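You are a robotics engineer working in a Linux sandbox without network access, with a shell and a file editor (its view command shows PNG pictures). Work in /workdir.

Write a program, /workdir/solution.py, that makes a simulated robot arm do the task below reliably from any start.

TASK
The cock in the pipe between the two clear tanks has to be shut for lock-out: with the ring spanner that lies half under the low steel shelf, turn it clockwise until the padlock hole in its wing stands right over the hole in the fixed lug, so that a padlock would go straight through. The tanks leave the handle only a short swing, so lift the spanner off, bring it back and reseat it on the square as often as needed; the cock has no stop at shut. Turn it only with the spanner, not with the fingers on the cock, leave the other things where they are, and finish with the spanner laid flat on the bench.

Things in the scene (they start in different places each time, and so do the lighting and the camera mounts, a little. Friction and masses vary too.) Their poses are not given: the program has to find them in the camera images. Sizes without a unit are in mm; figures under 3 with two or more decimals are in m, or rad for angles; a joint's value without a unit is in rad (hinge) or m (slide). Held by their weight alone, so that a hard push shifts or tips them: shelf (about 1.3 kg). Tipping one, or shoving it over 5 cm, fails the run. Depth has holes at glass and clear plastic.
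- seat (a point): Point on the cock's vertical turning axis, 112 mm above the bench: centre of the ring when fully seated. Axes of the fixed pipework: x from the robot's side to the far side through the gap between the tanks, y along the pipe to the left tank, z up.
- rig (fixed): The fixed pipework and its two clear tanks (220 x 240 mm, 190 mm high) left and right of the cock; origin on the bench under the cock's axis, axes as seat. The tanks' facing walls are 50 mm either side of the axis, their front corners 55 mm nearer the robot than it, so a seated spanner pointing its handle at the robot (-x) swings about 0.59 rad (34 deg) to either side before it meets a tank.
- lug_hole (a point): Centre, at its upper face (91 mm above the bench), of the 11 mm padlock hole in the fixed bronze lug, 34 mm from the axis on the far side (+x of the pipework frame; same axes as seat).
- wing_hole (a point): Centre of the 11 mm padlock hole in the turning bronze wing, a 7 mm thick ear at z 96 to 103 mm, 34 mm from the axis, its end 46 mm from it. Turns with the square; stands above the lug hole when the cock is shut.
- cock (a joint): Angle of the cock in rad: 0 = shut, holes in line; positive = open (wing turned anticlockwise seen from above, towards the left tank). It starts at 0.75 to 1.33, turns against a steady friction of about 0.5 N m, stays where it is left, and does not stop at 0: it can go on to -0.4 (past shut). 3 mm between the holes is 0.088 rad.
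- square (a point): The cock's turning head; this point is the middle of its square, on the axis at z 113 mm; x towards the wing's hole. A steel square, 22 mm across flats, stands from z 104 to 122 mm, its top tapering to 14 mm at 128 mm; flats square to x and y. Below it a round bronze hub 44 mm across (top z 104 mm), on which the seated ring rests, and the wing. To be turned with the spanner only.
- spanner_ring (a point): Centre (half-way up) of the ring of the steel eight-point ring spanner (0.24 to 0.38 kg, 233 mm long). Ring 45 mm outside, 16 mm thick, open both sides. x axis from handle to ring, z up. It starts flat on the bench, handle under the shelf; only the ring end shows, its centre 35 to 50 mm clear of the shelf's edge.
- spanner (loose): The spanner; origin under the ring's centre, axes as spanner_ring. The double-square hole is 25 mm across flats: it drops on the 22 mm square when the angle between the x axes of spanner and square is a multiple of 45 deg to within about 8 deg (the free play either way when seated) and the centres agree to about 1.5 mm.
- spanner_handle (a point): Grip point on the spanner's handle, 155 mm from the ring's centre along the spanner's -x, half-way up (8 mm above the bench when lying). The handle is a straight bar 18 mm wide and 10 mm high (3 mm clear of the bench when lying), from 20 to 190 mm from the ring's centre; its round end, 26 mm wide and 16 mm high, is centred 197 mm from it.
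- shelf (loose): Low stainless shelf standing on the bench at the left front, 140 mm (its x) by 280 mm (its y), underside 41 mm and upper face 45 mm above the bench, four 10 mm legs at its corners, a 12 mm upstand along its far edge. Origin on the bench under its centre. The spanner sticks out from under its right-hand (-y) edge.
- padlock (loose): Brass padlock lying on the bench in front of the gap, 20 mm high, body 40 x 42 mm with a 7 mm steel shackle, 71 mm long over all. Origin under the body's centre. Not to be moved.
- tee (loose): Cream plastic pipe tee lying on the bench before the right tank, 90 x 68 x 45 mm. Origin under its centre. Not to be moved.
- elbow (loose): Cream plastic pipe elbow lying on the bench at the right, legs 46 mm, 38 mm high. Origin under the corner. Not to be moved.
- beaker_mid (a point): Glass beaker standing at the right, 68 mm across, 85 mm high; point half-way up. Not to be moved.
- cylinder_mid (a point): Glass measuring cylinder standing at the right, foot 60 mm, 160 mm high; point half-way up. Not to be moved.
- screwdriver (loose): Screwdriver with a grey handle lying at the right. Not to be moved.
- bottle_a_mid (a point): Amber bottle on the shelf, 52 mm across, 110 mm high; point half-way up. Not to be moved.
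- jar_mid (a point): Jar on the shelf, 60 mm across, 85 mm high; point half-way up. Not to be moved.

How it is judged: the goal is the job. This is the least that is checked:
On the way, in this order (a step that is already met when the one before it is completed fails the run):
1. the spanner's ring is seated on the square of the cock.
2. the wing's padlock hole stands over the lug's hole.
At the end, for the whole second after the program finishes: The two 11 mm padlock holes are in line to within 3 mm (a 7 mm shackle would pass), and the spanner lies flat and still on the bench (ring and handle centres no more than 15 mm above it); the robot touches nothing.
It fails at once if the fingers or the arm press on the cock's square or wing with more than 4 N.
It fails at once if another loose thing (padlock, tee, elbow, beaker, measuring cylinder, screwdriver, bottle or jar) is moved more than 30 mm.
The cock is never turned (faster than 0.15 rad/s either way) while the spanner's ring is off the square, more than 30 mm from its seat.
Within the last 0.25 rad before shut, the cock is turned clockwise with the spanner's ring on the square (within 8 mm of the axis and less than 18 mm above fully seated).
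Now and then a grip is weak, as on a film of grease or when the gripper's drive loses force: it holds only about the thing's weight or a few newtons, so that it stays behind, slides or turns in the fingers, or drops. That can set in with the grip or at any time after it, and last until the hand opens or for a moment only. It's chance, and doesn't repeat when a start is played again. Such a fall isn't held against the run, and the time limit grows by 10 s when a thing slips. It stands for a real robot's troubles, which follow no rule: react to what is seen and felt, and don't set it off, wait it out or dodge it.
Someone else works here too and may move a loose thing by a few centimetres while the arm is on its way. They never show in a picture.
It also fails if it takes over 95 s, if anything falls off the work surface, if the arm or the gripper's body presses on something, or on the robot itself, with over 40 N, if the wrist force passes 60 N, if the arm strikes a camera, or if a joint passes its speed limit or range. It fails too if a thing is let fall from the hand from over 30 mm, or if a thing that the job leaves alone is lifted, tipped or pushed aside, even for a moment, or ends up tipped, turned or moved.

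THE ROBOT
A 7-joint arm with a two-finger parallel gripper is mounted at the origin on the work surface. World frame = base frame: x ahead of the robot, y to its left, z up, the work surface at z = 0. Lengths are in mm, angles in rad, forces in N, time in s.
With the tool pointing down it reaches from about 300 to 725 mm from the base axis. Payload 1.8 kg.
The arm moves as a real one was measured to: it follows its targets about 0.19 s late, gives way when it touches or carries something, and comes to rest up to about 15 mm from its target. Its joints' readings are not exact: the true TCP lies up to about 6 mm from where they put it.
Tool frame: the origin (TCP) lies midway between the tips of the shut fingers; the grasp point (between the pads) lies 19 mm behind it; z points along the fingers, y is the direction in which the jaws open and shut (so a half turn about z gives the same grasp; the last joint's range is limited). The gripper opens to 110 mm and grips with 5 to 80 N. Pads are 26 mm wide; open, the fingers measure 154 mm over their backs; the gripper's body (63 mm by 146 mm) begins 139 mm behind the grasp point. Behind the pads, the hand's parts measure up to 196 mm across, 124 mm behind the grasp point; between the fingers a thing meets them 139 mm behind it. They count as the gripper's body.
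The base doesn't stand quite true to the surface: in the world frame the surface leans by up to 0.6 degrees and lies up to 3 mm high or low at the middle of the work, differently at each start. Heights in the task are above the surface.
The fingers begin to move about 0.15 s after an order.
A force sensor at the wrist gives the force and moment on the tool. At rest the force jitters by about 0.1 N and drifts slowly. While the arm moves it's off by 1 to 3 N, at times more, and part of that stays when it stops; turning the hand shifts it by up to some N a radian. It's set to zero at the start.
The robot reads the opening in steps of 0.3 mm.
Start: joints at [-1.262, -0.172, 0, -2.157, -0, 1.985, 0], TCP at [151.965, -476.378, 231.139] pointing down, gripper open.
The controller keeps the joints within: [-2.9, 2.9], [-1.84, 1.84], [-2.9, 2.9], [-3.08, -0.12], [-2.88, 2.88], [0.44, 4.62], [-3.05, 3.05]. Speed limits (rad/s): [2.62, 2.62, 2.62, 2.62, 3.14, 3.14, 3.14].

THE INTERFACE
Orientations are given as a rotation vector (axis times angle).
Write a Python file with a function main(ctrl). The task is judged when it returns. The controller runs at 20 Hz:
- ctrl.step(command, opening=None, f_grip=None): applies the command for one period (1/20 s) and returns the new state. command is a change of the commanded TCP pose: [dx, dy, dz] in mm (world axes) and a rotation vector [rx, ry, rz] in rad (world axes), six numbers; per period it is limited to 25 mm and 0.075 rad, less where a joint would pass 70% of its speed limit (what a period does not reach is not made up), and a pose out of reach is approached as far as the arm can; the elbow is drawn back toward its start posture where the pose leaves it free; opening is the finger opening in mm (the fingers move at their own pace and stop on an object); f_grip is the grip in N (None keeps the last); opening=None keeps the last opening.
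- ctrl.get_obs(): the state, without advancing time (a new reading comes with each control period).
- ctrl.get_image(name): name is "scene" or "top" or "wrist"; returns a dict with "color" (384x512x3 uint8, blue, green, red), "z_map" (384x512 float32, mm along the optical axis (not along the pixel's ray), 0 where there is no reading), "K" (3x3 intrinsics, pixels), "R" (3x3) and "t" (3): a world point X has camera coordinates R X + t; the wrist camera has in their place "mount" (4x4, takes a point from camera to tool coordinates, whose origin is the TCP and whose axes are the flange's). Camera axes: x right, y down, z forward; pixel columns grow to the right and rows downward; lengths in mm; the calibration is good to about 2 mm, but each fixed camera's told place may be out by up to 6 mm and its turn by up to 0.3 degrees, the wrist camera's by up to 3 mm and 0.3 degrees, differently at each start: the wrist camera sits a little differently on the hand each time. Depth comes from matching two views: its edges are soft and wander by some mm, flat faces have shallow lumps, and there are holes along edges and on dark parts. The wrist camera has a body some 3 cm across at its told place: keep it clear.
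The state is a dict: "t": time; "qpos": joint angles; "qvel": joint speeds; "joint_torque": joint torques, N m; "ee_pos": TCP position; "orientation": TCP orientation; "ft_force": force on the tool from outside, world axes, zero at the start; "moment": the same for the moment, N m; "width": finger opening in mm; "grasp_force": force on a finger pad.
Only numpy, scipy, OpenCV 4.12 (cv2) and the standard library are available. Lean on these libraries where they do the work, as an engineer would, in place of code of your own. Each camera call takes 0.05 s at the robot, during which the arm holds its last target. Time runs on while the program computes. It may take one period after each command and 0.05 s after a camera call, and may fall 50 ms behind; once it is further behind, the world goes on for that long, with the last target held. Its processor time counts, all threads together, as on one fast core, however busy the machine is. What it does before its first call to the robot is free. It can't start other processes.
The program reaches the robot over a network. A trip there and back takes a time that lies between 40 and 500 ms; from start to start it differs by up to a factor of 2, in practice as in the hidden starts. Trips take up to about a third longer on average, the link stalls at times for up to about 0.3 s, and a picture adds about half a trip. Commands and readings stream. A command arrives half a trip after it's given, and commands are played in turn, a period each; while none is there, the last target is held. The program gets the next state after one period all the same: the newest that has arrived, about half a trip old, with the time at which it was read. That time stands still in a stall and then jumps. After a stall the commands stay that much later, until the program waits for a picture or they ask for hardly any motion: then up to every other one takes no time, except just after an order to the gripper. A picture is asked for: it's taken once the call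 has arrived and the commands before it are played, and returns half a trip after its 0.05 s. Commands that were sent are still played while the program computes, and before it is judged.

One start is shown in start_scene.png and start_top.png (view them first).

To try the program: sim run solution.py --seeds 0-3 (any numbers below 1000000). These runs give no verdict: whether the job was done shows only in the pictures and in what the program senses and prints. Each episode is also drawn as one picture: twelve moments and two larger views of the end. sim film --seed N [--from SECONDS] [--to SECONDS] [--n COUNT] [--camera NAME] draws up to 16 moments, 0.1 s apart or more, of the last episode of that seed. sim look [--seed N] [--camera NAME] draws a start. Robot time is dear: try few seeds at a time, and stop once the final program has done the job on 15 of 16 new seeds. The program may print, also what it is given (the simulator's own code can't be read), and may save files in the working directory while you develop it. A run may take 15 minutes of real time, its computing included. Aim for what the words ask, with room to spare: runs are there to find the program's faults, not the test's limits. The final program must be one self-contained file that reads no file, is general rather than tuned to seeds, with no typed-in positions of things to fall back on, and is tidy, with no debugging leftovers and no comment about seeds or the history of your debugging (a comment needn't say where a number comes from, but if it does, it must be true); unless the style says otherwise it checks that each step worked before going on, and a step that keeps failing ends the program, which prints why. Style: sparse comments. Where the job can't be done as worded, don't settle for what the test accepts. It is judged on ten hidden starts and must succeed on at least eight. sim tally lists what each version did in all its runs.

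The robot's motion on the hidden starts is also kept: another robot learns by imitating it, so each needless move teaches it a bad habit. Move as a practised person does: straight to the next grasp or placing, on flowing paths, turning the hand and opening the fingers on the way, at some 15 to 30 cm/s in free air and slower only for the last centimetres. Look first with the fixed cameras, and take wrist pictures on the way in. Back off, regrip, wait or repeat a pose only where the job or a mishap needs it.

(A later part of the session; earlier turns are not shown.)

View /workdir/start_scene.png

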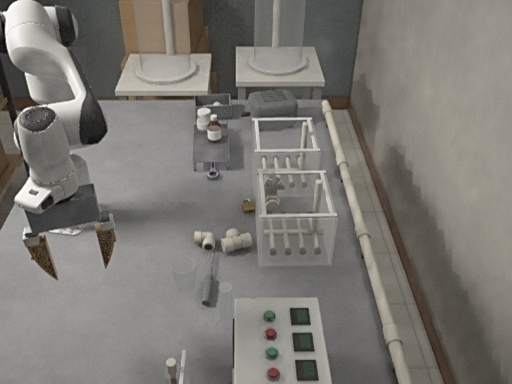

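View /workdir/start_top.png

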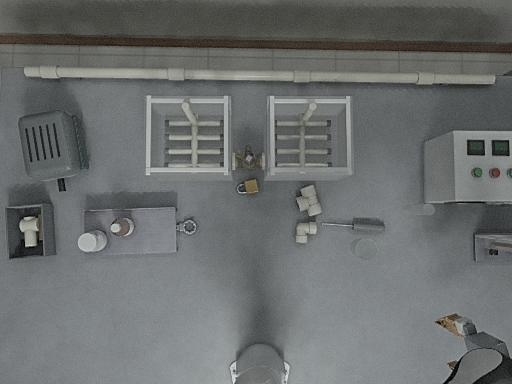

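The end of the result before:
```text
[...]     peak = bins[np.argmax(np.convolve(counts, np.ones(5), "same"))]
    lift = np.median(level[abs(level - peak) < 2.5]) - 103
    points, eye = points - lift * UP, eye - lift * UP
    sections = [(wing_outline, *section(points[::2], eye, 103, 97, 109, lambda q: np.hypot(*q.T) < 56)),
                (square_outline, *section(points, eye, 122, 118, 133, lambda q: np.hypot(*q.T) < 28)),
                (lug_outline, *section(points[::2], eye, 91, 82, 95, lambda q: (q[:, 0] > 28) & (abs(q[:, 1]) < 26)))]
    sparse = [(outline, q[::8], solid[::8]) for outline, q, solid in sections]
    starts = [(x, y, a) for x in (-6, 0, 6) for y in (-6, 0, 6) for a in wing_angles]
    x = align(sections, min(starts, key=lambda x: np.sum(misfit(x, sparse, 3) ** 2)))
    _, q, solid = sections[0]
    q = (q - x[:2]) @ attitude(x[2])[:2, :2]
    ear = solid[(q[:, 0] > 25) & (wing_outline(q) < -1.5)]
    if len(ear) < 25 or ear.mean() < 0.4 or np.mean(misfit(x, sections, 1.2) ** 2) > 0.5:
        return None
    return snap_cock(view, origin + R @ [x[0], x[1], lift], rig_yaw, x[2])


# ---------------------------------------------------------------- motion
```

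```bash
cd /workdir && cat solution.py
```

```bash
cd /workdir && sim tally | tail -30
```

```text
"""Shut the cock for lock-out with the ring spanner.  Lengths in mm, angles in rad."""
from collections import deque
from contextlib import suppress
from itertools import combinations

import cv2
import numpy as np
from scipy.interpolate import BPoly
from scipy.ndimage import map_coordinates
from scipy.optimize import least_squares
from scipy.spatial import cKDTree
from scipy.spatial.transform import Rotation

cv2.setNumThreads(1)

DT = 0.05
UP = np.array([0.0, 0.0, 1.0])
SEAT_Z = 112.0
HOVER = 31.0        # ring above its seat, clear of the square
PLAY = 0.165        # the cock trails the spanner by this much when driven
SWING = 0.47        # handle swing used, of the 0.59 that the tanks leave
SHUT = 0.035        # wing angle accepted as shut
GRIP_AT = 100.0     # from the ring's centre, near the balance point
LEAN = 0.12         # hand leans back, away from the tanks
PICTURE_AGE = 0.08  # s by which a picture is older than the state read after it
WEAK = 20.0         # N; a grip below this can't keep the spanner level
TRIES = 4


class Failure(Exception):
    """A step keeps failing."""


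class Slip(Exception):
    """The spanner is no longer held as it was gripped."""


def rot(v):
    return Rotation.from_rotvec(v).as_matrix()


def rotvec(R):
    return Rotation.from_matrix(R).as_rotvec()


def attitude(yaw, pitch=0.0):
    return rot([0, 0, yaw]) @ rot([0, -pitch, 0])


def heading(yaw):
    return np.array([np.cos(yaw), np.sin(yaw), 0.0])


def wrap(a, period=2 * np.pi):
    return (a + period / 2) % period - period / 2


def angles(R):
    return np.arctan2(R[1, 0], R[0, 0]), np.arcsin(R[2, 0])


# ---------------------------------------------------------------- vision

class View:
    """A picture with a world point for each pixel."""

    def __init__(self, image, R, t):
        self.colour, self.depth, self.K = image["color"], image["z_map"], image["K"]
        self.R, self.t, self.eye = R, t, -R.T @ t
        v, u = np.indices(self.depth.shape, np.float32)
        rays = np.dstack([(u - self.K[0, 2]) / self.K[0, 0],
                          (v - self.K[1, 2]) / self.K[1, 1], np.ones_like(u)])
        self.rays = rays @ R
        self.grid = self.eye + self.rays * self.depth[..., None]
        self.valid = self.depth > 0
        self.points = self.grid[self.valid]

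    def project(self, points):
        c = (points @ self.R.T + self.t) @ self.K.T
        return c[..., :2] / c[..., 2:], c[..., 2]


def plane_z(plane, p):
    return p[..., 0] * plane[0] + p[..., 1] * plane[1] + plane[2]


def fit_bench(view, plane):
    p = view.points[::11]
    p = p[(p[:, 0] > 150) & (p[:, 0] < 800) & (abs(p[:, 1]) < 650)]
    h = p[:, 2] - plane_z(plane, p)
    if np.sum(abs(h) < 28) < 200:
        return plane
    plane = plane + [0, 0, np.median(h[abs(h) < 28])]
    for band in (8, 5, 3):
        q = p[abs(p[:, 2] - plane_z(plane, p)) < band]
        plane = np.linalg.lstsq(np.c_[q[:, :2], np.ones(len(q))], q[:, 2], rcond=None)[0]
    return plane


def on_bench(plane, point, yaw):
    """Origin and axes of a frame lying on the bench under a point."""
    R = rot([plane[1], -plane[0], 0]) @ attitude(yaw)
    return np.array([*point[:2], plane_z(plane, point)]), R


def patches(view, bench, height, short, long, bridge):
    """Level patches at this height whose bounding rectangle has sides in the given ranges."""
    mask = view.valid & (abs(view.grid[..., 2] - plane_z(bench, view.grid) - height) < 12)
    _, labels = cv2.connectedComponents(cv2.dilate(mask.astype(np.uint8), np.ones((bridge, bridge))))
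    labels *= mask
    found = []
    for i in np.flatnonzero(np.bincount(labels.ravel())[1:] > 300) + 1:
        xy = view.grid[labels == i][:, :2].astype(np.float32)
        box = cv2.minAreaRect(xy)
        if short[0] < min(box[1]) < short[1] and long[0] < max(box[1]) < long[1]:
            found.append((box, xy))
    return found


def find_rig(view, bench):
    """The cock's axis on the bench and the pipework's yaw, from the tanks' rims."""
    rims = [(box, xy) for box, xy in patches(view, bench, 192, (180, 265), (195, 285), 11)
            if np.mean(np.linalg.norm(xy - box[0], axis=1) < 50) < 0.05]
    pairs = [pair for pair in combinations(sorted(rims, key=lambda rim: rim[0][0][1]), 2)
             if abs(np.linalg.norm(np.subtract(pair[0][0][0], pair[1][0][0])) - 340) < 25]
    if not pairs:
        return None
    tanks = pairs[0]
    right, left = (np.array(t[0][0]) for t in tanks)
    yaw = np.arctan2(right[0] - left[0], left[1] - right[1])
    xy = np.vstack([t[1] for t in tanks])

    def off_rim(x):
        q = (xy - x[:2]) @ attitude(x[2])[:2, :2]
        return np.maximum(abs(q[:, 0] - 55) - x[3], abs(abs(q[:, 1]) - 170) - x[4])

    start = [*((left + right) / 2 - 55 * heading(yaw)[:2]), yaw, 97, 106]
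    x = least_squares(off_rim, start, loss="soft_l1", f_scale=4).x
    return np.array([x[0], x[1], plane_z(bench, x)]), x[2]


def find_shelf(view, bench):
    """Middle of the shelf's right-hand edge and the direction out from it."""
    shelves = patches(view, bench, 45, (120, 175), (200, 330), 1)
    if not shelves:
        return None
    corners = cv2.boxPoints(max(shelves, key=lambda s: len(s[1]))[0]).astype(float)
    corners = corners[np.argsort(corners[:, 1])]
    edge = corners[:2].mean(0)
    out = edge - corners[2:].mean(0)
    return np.array([*edge, plane_z(bench, edge)]), np.arctan2(out[1], out[0])


def spanner_outline(q):
    """Signed distance to the spanner seen from above, in its own axes."""
    x, y = q[..., 0], q[..., 1]
    r = np.hypot(x, y)
    handle = np.maximum(abs(y) - 9, abs(x + 105) - 85)
    neck = np.maximum(abs(y) - 12, abs(x + 27) - 7)
    return np.minimum.reduce([abs(r - 18.3) - 4.2, handle, neck, np.hypot(x + 197, y) - 13])


def blind_outline(q):
    """The same, but undecided in the ring's hole, which the square may fill."""
    return np.where(np.hypot(*q.T) < 14.1, 0, spanner_outline(q))


def wing_outline(q):
    x, y = q[..., 0], q[..., 1]
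    ear = np.hypot(x - np.clip(x, 0, 34), y) - 12
    return np.maximum(np.minimum(ear, np.hypot(x, y) - 22), 5.5 - np.hypot(x - 34, y))


def lug_outline(q):
    r = np.hypot(q[..., 0] - 34, q[..., 1])
    return np.maximum(np.hypot(np.maximum(q[..., 0] - 34, 0), q[..., 1]) - 11, 5.5 - r)


def square_outline(q):
    return np.maximum(abs(q[..., 0]), abs(q[..., 1])) - 11


def section(points, eye, level, low, high, reach):
    """Where the rays cross a level, and whether they end there (+1) or pass through (-1)."""
    p = points[points[:, 2] < high]
    q = eye[:2] + (p[:, :2] - eye[:2]) * ((level - eye[2]) / (p[:, 2:] - eye[2]))
    keep = reach(q)
    return q[keep], np.clip((p[keep, 2] - low) / 2, -1, 1)


def misfit(x, sections, softness):
    parts = []
    for outline, q, solid in sections:
        yaw = 0 if outline is lug_outline else x[2]
        turn = np.array([[np.cos(yaw), -np.sin(yaw)], [np.sin(yaw), np.cos(yaw)]])
        parts.append(np.tanh(-outline((q - x[:2]) @ turn) / softness) - solid)
    return np.concatenate(parts)


def align(sections, start, softness=(2.5, 1.2)):
    """Planar pose of the outlines that best explains the sections."""
    x = np.array(start, float)
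    for s in softness:
        x = least_squares(misfit, x, args=(sections, s), x_scale=[1, 1, 0.02],
                          ftol=1e-3, max_nfev=12).x
    return x


def search_spanner(points, radius, yaws, level):
    """Template search for the pose (x, y, yaw) of a spanner lying on the plane z = 0."""
    cell, half = 3.0, 74
    n = int(radius / cell) + half
    ij = np.rint(points[:, :2] / cell).astype(int) + n
    keep = (points[:, 2] < 24) & (ij >= 0).all(1) & (ij <= 2 * n).all(1)
    flat = ij[keep] @ [2 * n + 1, 1]
    total = np.bincount(flat, np.clip(points[keep, 2] / level - 1, -1, 1), (2 * n + 1) ** 2)
    count = np.bincount(flat, minlength=(2 * n + 1) ** 2)
    solid = (total / np.maximum(count, 1)).reshape(2 * n + 1, -1).astype(np.float32)
    q = (np.moveaxis(np.indices((2 * half + 1,) * 2), 0, -1) - half) * cell
    d = spanner_outline(q)
    weight = np.where(np.linalg.norm(q, axis=-1) < 36, 2, 1)
    template = (weight * np.where(d < 0, 1, np.where((d > 3) & (d < 12), -0.6, 0))).astype(np.float32)
    found = []
    for yaw in yaws:
        turn = cv2.getRotationMatrix2D((half, half), np.degrees(yaw), 1)
        score = cv2.matchTemplate(solid, cv2.warpAffine(template, turn, template.shape), cv2.TM_CCORR)
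        _, top, _, (j, i) = cv2.minMaxLoc(score)
        found.append((top, (i + half - n) * cell, (j + half - n) * cell, yaw))
    return np.array(max(found)[1:])


def find_spanner(view, origin, R, radius, yaws):
    """Ring centre and axes of a spanner resting on a frame's xy plane, or None."""
    points, eye = (view.points - origin) @ R, (view.eye - origin) @ R
    x = search_spanner(points, radius, yaws, 7)
    shift, turn = np.array([x[0], x[1], 0]), attitude(x[2])
    q, solid = section((points - shift) @ turn, (eye - shift) @ turn, 14, 8, 21,
                       lambda q: spanner_outline(q) < 10)
    if len(q) < 200:
        return None
    x = align([(blind_outline, q, solid)], [0, 0, 0])
    q = (q - x[:2]) @ attitude(x[2])[:2, :2]
    d, near = spanner_outline(q), np.hypot(*q.T)
    rim, bar = solid[(d < -1.5) & (near < 22)], solid[(d < -3) & (near > 22)]
    around = solid[(d > 4) & (near > 22) & (near < 35)]
    if min(len(rim), len(bar), len(around)) < 20 or min(rim.mean(), bar.mean(), -around.mean()) < 0.45:
        return None
    if np.mean(solid[(d > 3.5) & (near > 22)] > 0) > 0.06 or np.mean(rim < 0) > 0.15:
        return None
    ring = shift + turn @ [x[0], x[1], 8]
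    top = points[(abs(np.hypot(*(points - ring)[:, :2].T) - 19) < 2.5) & (abs(points[:, 2] - 25) < 17), 2]
    if len(top) < 20 or np.median(top) > 20:
        return None
    return origin + R @ ring, R @ turn @ attitude(x[2])


def find_bars(points):
    """Frames under the likeliest straight bars of the handle's width, at any slope."""
    points = points[np.unique(np.rint(points / 3.5).astype(int) @ [10 ** 6, 10 ** 3, 1], return_index=True)[1]]
    rng = np.random.default_rng(0)
    for _ in range(3):
        if len(points) < 80:
            return
        a, b = points[rng.integers(len(points), size=(2, 4000))]
        span = np.linalg.norm(b - a, axis=1)
        pairs = np.flatnonzero((span > 50) & (span < 170) & (abs(b - a)[:, 2] < 0.75 * span))[:700]
        best, inliers = 0, None
        for i in pairs:
            x = (b[i] - a[i]) / span[i]
            y = np.array([-x[1], x[0], 0]) / np.hypot(x[0], x[1])
            along, side, up = abs((points - (a[i] + b[i]) / 2) @ np.array([x, y, np.cross(x, y)]).T).T
            level = (up < 3) & (along < 140)
            score = np.sum(level & (side < 9)) - np.sum(level & (side > 13) & (side < 24))
            if score > best:
                best, inliers = score, level & (side < 9)
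        if best < 40:
            return
        line = cv2.fitLine(points[inliers].astype(np.float32), cv2.DIST_HUBER, 0, 0.01, 0.001).ravel()
        R = attitude(np.arctan2(line[1], line[0]), np.arcsin(line[2]))
        yield line[3:] - 13 * R[:, 2], R
        points = points[~inliers]


def find_held_spanner(view, tcp, R_hand):
    """Ring centre and pitch of the spanner in the hand's axes (x ahead, z up), or None."""
    points, eye = (view.points - tcp) @ R_hand, (view.eye - tcp) @ R_hand
    points = points[(abs(points[:, 1]) < 45) & (points[:, 0] > 15)]
    strip = points[(abs(points[:, 1]) < 4) & (points[:, 0] > 20) & (points[:, 0] < 50)]
    strip = strip[abs(strip[:, 2] - 10 + LEAN * strip[:, 0]) < 28]
    if len(strip) < 150:
        return None
    line = cv2.fitLine(strip[:, [0, 2]].astype(np.float32), cv2.DIST_HUBER, 0.5, 0.01, 0.001).ravel()
    pitch = np.arctan(line[1] / line[0])
    bar = np.array([line[2], 0, line[3] - 5])
    ring = bar + attitude(0, pitch) @ [GRIP_AT - bar[0], 0, 0]
    for reach in (32, 4):
        R = attitude(0, pitch)
        local = (points - ring) @ R
        q, solid = section(local, (eye - ring) @ R, 8, 1, 13, lambda q: (abs(q) < [32 + reach, 36]).all(1))
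        if len(q) < 500:
            return None
        starts = [(s, t, 0) for s in np.arange(-reach, reach + 1, 4.0) for t in (-5, 0, 5)]
        start = min(starts, key=lambda x: np.sum(misfit(x, [(blind_outline, q[::7], solid[::7])], 2) ** 2))
        x = align([(blind_outline, q[::2], solid[::2])], start, [1.5])
        rim = (abs(np.linalg.norm(local[:, :2] - x[:2], axis=1) - 19) < 2) & (abs(local[:, 2] - 8) < 10)
        if rim.sum() < 100:
            return None
        ring = ring + R @ [x[0], x[1], np.median(local[rim, 2]) - 8]
        pitch = np.arctan2(ring[2] - bar[2], ring[0] - bar[0])
    error = misfit(x, [(blind_outline, q, solid)], 1.5)[np.linalg.norm(q - x[:2], axis=1) > 16]
    return (ring, pitch) if np.mean(error ** 2) < 0.5 else None


def arc(centre, radius, z, start=-np.pi, stop=np.pi):
    a = np.arange(start, stop, 1.2 / abs(radius))
    normal = np.c_[np.cos(a), np.sin(a), 0 * a]
    return np.hstack([[centre, 0, z] + abs(radius) * normal, np.sign(radius) * normal])


def square_edges(half, z):
    side = np.array([[half, s, z, 1, 0, 0] for s in np.arange(1 - half, half - 0.9, 1.2)])
    return np.vstack([(side.reshape(-1, 3) @ attitude(k * np.pi / 2).T).reshape(-1, 6) for k in range(4)])


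def ear_edges(z):
    flanks = [[x, 12 * s, z, 0, s, 0] for x in np.arange(22, 34, 1.2) for s in (-1, 1)]
    return np.vstack([arc(34, -5.5, z), arc(34, 12, z, -np.pi / 2, np.pi / 2), flanks])


# Rows of point and outward normal; lower edges show only where their wall faces the camera.
UPPER_EDGES = np.vstack([ear_edges(103), square_edges(7, 128), square_edges(11, 122),
                         arc(0, 22, 104, 0.7, 2 * np.pi - 0.7)])
LOWER_EDGES = np.vstack([ear_edges(96), square_edges(11, 104)])
LUG_EDGES = np.vstack([arc(34, -5.5, 91), arc(34, 11, 91, -np.pi / 2, np.pi / 2)])


def snap_cock(view, origin, rig_yaw, angle):
    """Refine axis and wing angle on the colour picture's edges."""
    colour = cv2.GaussianBlur(view.colour.astype(np.float32), (0, 0), 0.6) + 12
    channels = [np.log(colour.sum(2)), 2.5 * np.log(colour[..., 2] / colour[..., 0])]
    nearest = cv2.erode(np.where(view.valid, view.depth, 1e4).astype(np.float32), np.ones((3, 3)))
    offsets = np.arange(-8, 8.01, 0.125)
    for span, turn in ((3.0, 0.12), (0.8, 0.03)):
        parts = []
        for edges, turns, lower in ((UPPER_EDGES, 1, False), (LOWER_EDGES, 1, True), (LUG_EDGES, 0, False)):
            R = attitude(rig_yaw + turns * angle)
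            arm, n = edges[:, :3] @ R.T, edges[:, 3:] @ R.T
            uv, z = view.project(origin + arm)
            seen = ((uv > 3) & (uv < np.array(view.depth.shape[::-1]) - 4)).all(1)
            seen &= map_coordinates(nearest, uv.T[::-1], order=0) > z - (20 if lower else 9)
            if lower:
                seen &= np.sum(n * (view.eye - origin - arm), 1) > 25
< truncated lines 353-713 >
... grip, from wherever the hand is."""
        arm = self.arm
        start, goal = arm.pose, grip + [0, 0, 55, 0, 0]
        first, last = start + (goal - start) * 0.25, goal.copy()
        first[2] = max(start[2], goal[2] + 10)
        if start[2] > goal[2]:
            last[2] += min(np.linalg.norm(start[:2] - goal[:2]) / 3, 150)
        arm.move(first, last, goal, spin=1.1 if goal[4] < 0.3 else 0.6, end_speed=25, opening=opening)

    def drag_out(self, ring, R, clear):
        """Slide the spanner out by its ring, steering clear of things; returns where it should be."""
        arm, grip = self.arm, self.ring_grip(ring, R)
        mouth = ring - clear * heading(grip[3])

        def cost(yaw):
            path = [(mouth + d * heading(yaw))[:2] for d in (150, 190, 235)]
            return 100 * abs(yaw - grip[3]) + 2 * max(80 - self.room(path).min(), 0)

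        yaw = min(grip[3] + np.linspace(-0.3, 0.3, 13), key=cost)
        arm.move(grip + [0, 0, 22, 0, 0], grip, speed=110, opening=72)
        arm.settle(4, 0.6)
        out = False
        if 36 < arm.shut_fingers(40) < 52:
            arm.relax([0, 1, 2])
            arm.min_width = 30
            try:
                arm.move([*(mouth + 235 * heading(yaw))[:2], arm.pose[2] + 2, yaw, 0], speed=200, gain=0)
                arm.hold(0.2, gain=0)
                ring, R, out = np.array([*arm.measured()[:2], ring[2]]), attitude(yaw), True
            except Slip:
                print("the ring slipped out of the fingers")
                ring = np.array([*arm.measured()[:2], ring[2]]) - 30 * heading(yaw)
        arm.open_fingers(64)
        if out:
            self.approach(self.handle_grip(ring, R), 50)
        else:
            self.approach(self.ring_grip(ring, R), 72)
        return ring, R

    def grip_handle(self, ring, R, at):
        arm, grip = self.arm, self.handle_grip(ring, R, at)
        if self.height(grip) < 6:
            arm.move(grip + [0, 0, 28, 0, 0], grip + [0, 0, 10, 0, 0], speed=110, end_speed=25, opening=40)
            arm.lower(20, 25, 2)
        else:
            arm.move(grip + [0, 0, 25, 0, 0], grip + [0, 0, 14, 0, 0], speed=80, end_speed=20, opening=36)
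            arm.lower(17, 20, 2, gain=1)
        arm.relax([2])
        for _ in range(2):
            width = arm.shut_fingers(80)
            if 7 < width < 24 and arm.obs["grasp_force"] > WEAK:
                break
            print("no firm grip on the handle")
            arm.open_fingers(40)
            if width <= 7:
                return False
        else:
            return False
        arm.relax([0, 1])
        arm.min_width, arm.mind_force, arm.load = 5, True, 3.0
        self.droop = angles(R)[1] - grip[4]
        arm.steer(attitude(0, self.droop) @ [at, 0, 8])
        return True

    def pick_up(self, ring, R):
        """Pull the spanner clear of the shelf if need be, and grip its handle."""
        for _ in range(2 * TRIES):
            view, ring, R = self.hunt_spanner(ring, R)
            clear = self.clearance_from_shelf(view, ring, R)
            at = next((at for at in (GRIP_AT, 120, 140, 160)
                       if self.fingers_fit(view, self.handle_grip(ring, R, at))), 160)
            grip = self.ring_grip(ring, R) if clear < 215 else self.handle_grip(ring, R, at)
            if np.linalg.norm((grip - self.arm.pose) * [1, 1, 0.6, 100, 100]) > 80:
                self.approach(grip, 72 if clear < 215 else 40)
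            elif clear < 215:
                ring, R = self.drag_out(ring, R, clear)
            elif self.grip_handle(ring, R, at):
                return
            else:
                self.approach(grip, 50)
        raise Failure("the spanner can't be gripped")

    def lift(self):
        """Raise the spanner and level it, minding the cock if the ring is in the gap."""
        arm = self.arm
        x, y, z = self.in_rig(arm.pose[:3])
        if x < -70 or abs(y) > 50:
            goal = arm.pose + [0, 0, 60, 0, 0]
            goal[4] = -self.droop
            arm.move(goal, speed=200, spin=0.6, end_speed=130)
            return
        goal = self.over_cock(np.clip(self.swing(), -0.3, 0.3), HOVER + 8, 0 if z > 105 else 80)
        goal[4] = min(goal[4], 0.5)
        first = arm.pose + [*(20 * UP - (0 if z > 105 else 35) * heading(arm.pose[3])), 0, 0]
        arm.move(first, goal, speed=80, spin=0.6)

    def over_cock(self, swing, height, short=0.0):
        ring = self.axis + (SEAT_Z + height) * UP - short * heading(self.rig_yaw + swing / 2)
        return np.array([*ring, self.rig_yaw + swing, -self.droop])

    def swing(self):
        return self.arm.measured()[3] - self.rig_yaw

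    def sight_grip(self, speed):
        """A wrist picture and the ring's pose in it; the ring becomes the steered point."""
        arm = self.arm
        view, tcp, R = arm.look(speed, gain=0 if self.seated else 1)
        held = find_held_spanner(view, tcp, R)
        if not held:
            raise Slip("the spanner is not seen in the fingers")
        ring, self.droop = held
        arm.steer([ring[0], arm.tip[1] if self.seated else ring[1], ring[2]])
        return view, tcp + R @ ring, R @ attitude(0, self.droop)

    def check_grip(self, speed=22):
        seen = self.sight_grip(speed)
        if not (-0.32 < self.droop < -0.03 and -10 < np.linalg.norm(self.arm.tip) - GRIP_AT < 11):
            raise Slip("the spanner does not lie right in the fingers")
        return seen

    def inspect(self, low, high):
        """Measure the cock, whose angle should lie in this range, and the spanner in the same picture."""
        for attempt in range(TRIES):
            view, ring, R = self.check_grip()
            cock = find_cock(view, self.axis, self.rig_yaw, np.arange(low, high + 0.01, 0.15), ring, R)
            if cock:
                self.angle = cock[1]
                if not self.seated:
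                    self.axis = cock[0]
                return
            low, high = -0.4, 1.4
            if not self.seated:
                self.arm.move(self.over_cock(0.3, HOVER + 6, (14, 34, 8, 24)[attempt]), speed=80)
        raise Failure("the cock can't be made out")

    def bring_to_cock(self):
        arm = self.arm
        goal = self.over_cock(0.3, HOVER + 5, 24)
        lifted = np.array([*arm.pose[:2], max(arm.pose[2], goal[2] - 15), *arm.pose[3:]])
        lined_up = self.over_cock(0.3, HOVER + 12, np.clip(np.linalg.norm((goal - lifted)[:2]), 24, 130))
        arm.move(lifted, lined_up, goal, speed=240, end_speed=20)
        self.inspect(*((0.75, 1.35) if self.angle is None else (self.angle, self.angle)))

    def seating_swing(self):
        """The fit of ring and square that leaves the most useful stroke."""
        swing = self.angle - np.pi / 4 * np.ceil((self.angle - SWING - 0.12) / (np.pi / 4))
        return min(swing, SWING)

    def seat(self, look):
        arm = self.arm
        for _ in range(TRIES):
            swing = self.seating_swing()
            arm.move(self.over_cock(swing, HOVER), self.over_cock(swing, HOVER - 2), speed=130, spin=1.0)
            if look:
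                self.check_grip()
                arm.move(self.over_cock(swing, HOVER - 3), speed=60)
            arm.settle(2.0, 0.9)
            arm.lower(HOVER - 3, 38, 3.5, gain=(0.7, 0.7, 0, 1, 1, 1), patience=12)
            self.seated, arm.mind_force = True, False
            if arm.measured()[2] - self.axis[2] < SEAT_Z + 7:
                arm.relax([0, 1])
                return
            self.lift_off()
            arm.move(self.over_cock(0.3, HOVER + 5, 24), speed=120)
            self.inspect(self.angle, self.angle)
            look = False
        raise Failure("the ring won't seat on the square")

    def lift_off(self):
        """Ease the ring back into its free play and raise it clear of the square."""
        arm = self.arm
        gain = np.array([0, 0, 0, 0, 0, 1])
        eased = arm.pose + [0, 0, 0, wrap(self.angle - self.swing(), np.pi / 4), 0]
        for rock in (0, 0.07, -0.07):
            clear = eased + [0, 0, 0, rock, 0]
            clear[2] = self.axis[2] + SEAT_Z + HOVER
            first = arm.pose + 0.8 * (clear - arm.pose) * [1, 1, 0, 1, 1]
            arm.move(first, clear, speed=90, spin=0.8, end_speed=35, gain=gain)
            for _ in range(16):
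                if arm.measured()[2] > clear[2] - 16:
                    self.seated, arm.mind_force = False, True
                    return
                arm.step(clear, gain)
            arm.move(eased, speed=60, gain=gain)
        raise Failure("the ring is stuck on the square")

    def turn_to(self, swing):
        arm, gain = self.arm, np.array([0, 0, 0, 0, 0, 1])
        goal = arm.pose.copy()
        goal[3] = self.rig_yaw + swing
        arm.move(goal, speed=70, spin=0.65, gain=gain)
        for _ in range(20):
            if abs(self.swing() - swing) < 0.012:
                break
            arm.step(goal, gain)

    def flex(self):
        """How far the spanner turns in the pads under load; more, the more they are squashed."""
        return np.interp(self.arm.obs["width"], [10, 14.6], [0.085, 0.038])

    def stroke(self):
        """Turn towards shut as far as the tanks allow."""
        fit = np.pi / 4 * round((self.angle - self.swing()) / (np.pi / 4))
        slack, limit = PLAY + self.flex() + self.slack_error, SWING + self.flex()
        for _ in range(TRIES):
            way = np.sign(self.angle)
            swing = way * (0.006 - slack) - fit
            self.turn_to(np.clip(swing, -limit, limit))
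            self.angle = self.swing() + fit + way * slack
            self.inspect(self.angle - 0.15, self.angle + 0.15)
            slack = way * (self.angle - self.swing() - fit)
            if not 0.05 < slack < 0.4:
                raise Slip("the cock does not follow the hand")
            self.slack_error = np.clip(slack - PLAY - self.flex(), -0.015, 0.015)
            if abs(self.angle) < SHUT or abs(swing) > limit:
                return

    def shut_cock(self):
        self.bring_to_cock()
        for strokes in range(TRIES + 1):
            if abs(self.angle) < SHUT:
                self.shut = True
                return
            self.seat(look=strokes > 0)
            self.stroke()
            self.shut = abs(self.angle) < SHUT
            self.lift_off()
        raise Failure("the wing won't come to rest over the lug")

    def free_spot(self):
        """The nearest pose for the ring at which spanner and hand are well clear of everything."""
        here = self.arm.pose
        grid = np.meshgrid(np.arange(-300, -100, 15), np.arange(-150, 200, 15), np.arange(-1.2, 1.3, 0.2))
        x, y, swing = (g.ravel() for g in grid)
        rings = (self.axis + np.c_[x, y, 0 * x] @ attitude(self.rig_yaw).T)[:, :2]
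        along = np.c_[np.cos(self.rig_yaw + swing), np.sin(self.rig_yaw + swing)]
        room = np.min([self.room(rings - d * along) - half
                       for d, half in ((0, 23), (50, 15), (GRIP_AT, 40), (150, 15), (197, 13))], axis=0)
        reach = np.linalg.norm(rings - GRIP_AT * along, axis=1)
        cost = (np.linalg.norm(rings - here[:2], axis=1) + 100 * abs(self.rig_yaw + swing - here[3])
                + 20 * np.maximum(50 - room, 0) + 20 * np.maximum(380 - reach, 0))
        i = np.argmin(cost)
        return np.array([*rings[i], plane_z(self.bench, rings[i]) + 8, self.rig_yaw + swing[i], -self.droop])

    def way_out(self):
        """A pose straight back from the gap between the tanks."""
        pose = self.arm.pose.copy()
        pose[:3] -= np.clip(self.in_rig(pose[:3])[0] + 130, 0, 130) * heading(self.rig_yaw)
        return pose

    def lay_down(self):
        arm, spot = self.arm, self.free_spot()
        above = np.array([*spot[:2], max(arm.pose[2], spot[2] + 50), *spot[3:]])
        arm.move(self.way_out(), above, spot + [0, 0, 45, 0, 0], spot + [0, 0, 22, 0, 0], speed=220, end_speed=30)
        arm.lower(40, 32, 2.5)
        arm.relax([2])
        if self.height(arm.hand()[0]) > 12:
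            self.press_down()

    def press_down(self):
        """Bring the fingers to the bench, letting a tilted spanner turn flat between them."""
        arm = self.arm
        zero = min(arm.forces)
        for _ in range(100):
            height, push = self.height(arm.hand()[0]), arm.force() - zero
            if height < 5 or push > (4 if height < 16 else 12):
                break
            back = 2.5 * heading(arm.pose[3]) if push > 2.5 and height > 45 else np.zeros(3)
            arm.step(arm.pose - [*back[:2], 3.5 if height > 40 and push < 6 else 1.5, 0, 0], gain=0)
        arm.relax([0, 1, 2])

    def set_aside(self):
        """Put down a spanner that is badly held, after getting its ring off the square."""
        arm = self.arm
        if self.seated:
            self.lift_off()
        arm.mind_force = False
        for _ in range(2):
            x, _, z = self.in_rig(arm.measured()[:3])
            if x < -45 or z > SEAT_Z + HOVER - 4:
                break
            self.lift()
            with suppress(Slip):
                self.sight_grip(60)
        here = arm.pose[:2] - np.outer([0, 50, 100, 150, 200], heading(arm.pose[3])[:2])
        if self.height(arm.hand()[0]) > 45 and self.room(here).min() < 45:
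            spot = self.free_spot()
            spot[2], spot[4] = max(arm.pose[2], spot[2] + 60), LEAN
            arm.move(self.way_out(), spot, speed=150, spin=0.7)
        self.press_down()

    def let_go(self):
        """Open the fingers and rise; returns where the spanner was last held."""
        arm = self.arm
        pose = arm.measured()
        arm.open_fingers(38)
        arm.steer(np.zeros(3))
        arm.move([*arm.pose[:2], arm.pose[2] + 60, arm.pose[3], min(arm.pose[4], 0.2)], speed=180, spin=0.6)
        self.seated = False
        return pose[:3], attitude(pose[3])

    def run(self):
        ring, R = self.survey()
        self.approach(self.ring_grip(ring, R), 72)
        for _ in range(TRIES + 1):
            self.pick_up(ring, R)
            try:
                self.lift()
                if self.shut:
                    self.sight_grip(np.inf)
                else:
                    self.check_grip(np.inf)
                    self.shut_cock()
                self.lay_down()
            except Slip as slip:
                print(f"{slip}: taking a new grip")
                if self.arm.min_width:
                    with suppress(Slip):
                        self.set_aside()
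            ring, R = self.let_go()
            if self.shut:
                _, ring, R = self.hunt_spanner(ring, R)
                if np.all(self.height(np.array([ring, ring - 155 * R[:, 0]])) < 12.5):
                    return
        raise Failure("the spanner keeps slipping")


def main(ctrl):
    job = Job(ctrl)
    try:
        job.run()
        print(f"shut: the holes are {34 * abs(job.angle):.1f} mm apart and the spanner lies on the bench")
    except Failure as why:
        print("stopped:", why)
```

```text
versions 1-14: 25 runs
version 15, dev12.py: 1 runs, on seeds 12; peak wrist force 7 N, highest fall 75 mm, largest shift of a thing to be left alone 2 mm
version 16, dev15.py: 1 runs, on seeds 15; peak wrist force 7 N, highest fall 0 mm, largest shift of a thing to be left alone 0 mm
version 17, dev19.py: 1 runs, on seeds 19; peak wrist force 7 N, highest fall 3 mm, largest shift of a thing to be left alone 0 mm
version 18, dev16.py: 1 runs, on seeds 16; peak wrist force 8 N, highest fall 0 mm, largest shift of a thing to be left alone 0 mm
version 19, dev17.py: 1 runs, on seeds 17; peak wrist force 10 N, highest fall 1 mm, largest shift of a thing to be left alone 0 mm
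version 20, dev18.py: 1 runs, on seeds 18; peak wrist force 11 N, highest fall 5 mm, largest shift of a thing to be left alone 0 mm
version 21, sv.py: 40 runs, on seeds 100-139; peak wrist force 0 N, highest fall 0 mm, largest shift of a thing to be left alone 0 mm
version 22, g2.py: 1 runs, on seeds 130; peak wrist force 0 N, highest fall 0 mm, largest shift of a thing to be left alone 0 mm
version 23, dev.py: 8 runs, on seeds 200-207; peak wrist force 11 N, highest fall 0 mm, largest shift of a thing to be left alone 0 mm
version 24, dev206.py: 1 runs, on seeds 206; peak wrist force 9 N, highest fall 0 mm, largest shift of a thing to be left alone 0 mm
version 25, dev130.py: 1 runs, on seeds 130; peak wrist force 11 N, highest fall 0 mm, largest shift of a thing to be left alone 0 mm
version 26, dev20.py: 1 runs, on seeds 20; peak wrist force 9 N, highest fall 0 mm, largest shift of a thing to be left alone 0 mm
The program as it stands hasn't run.
```

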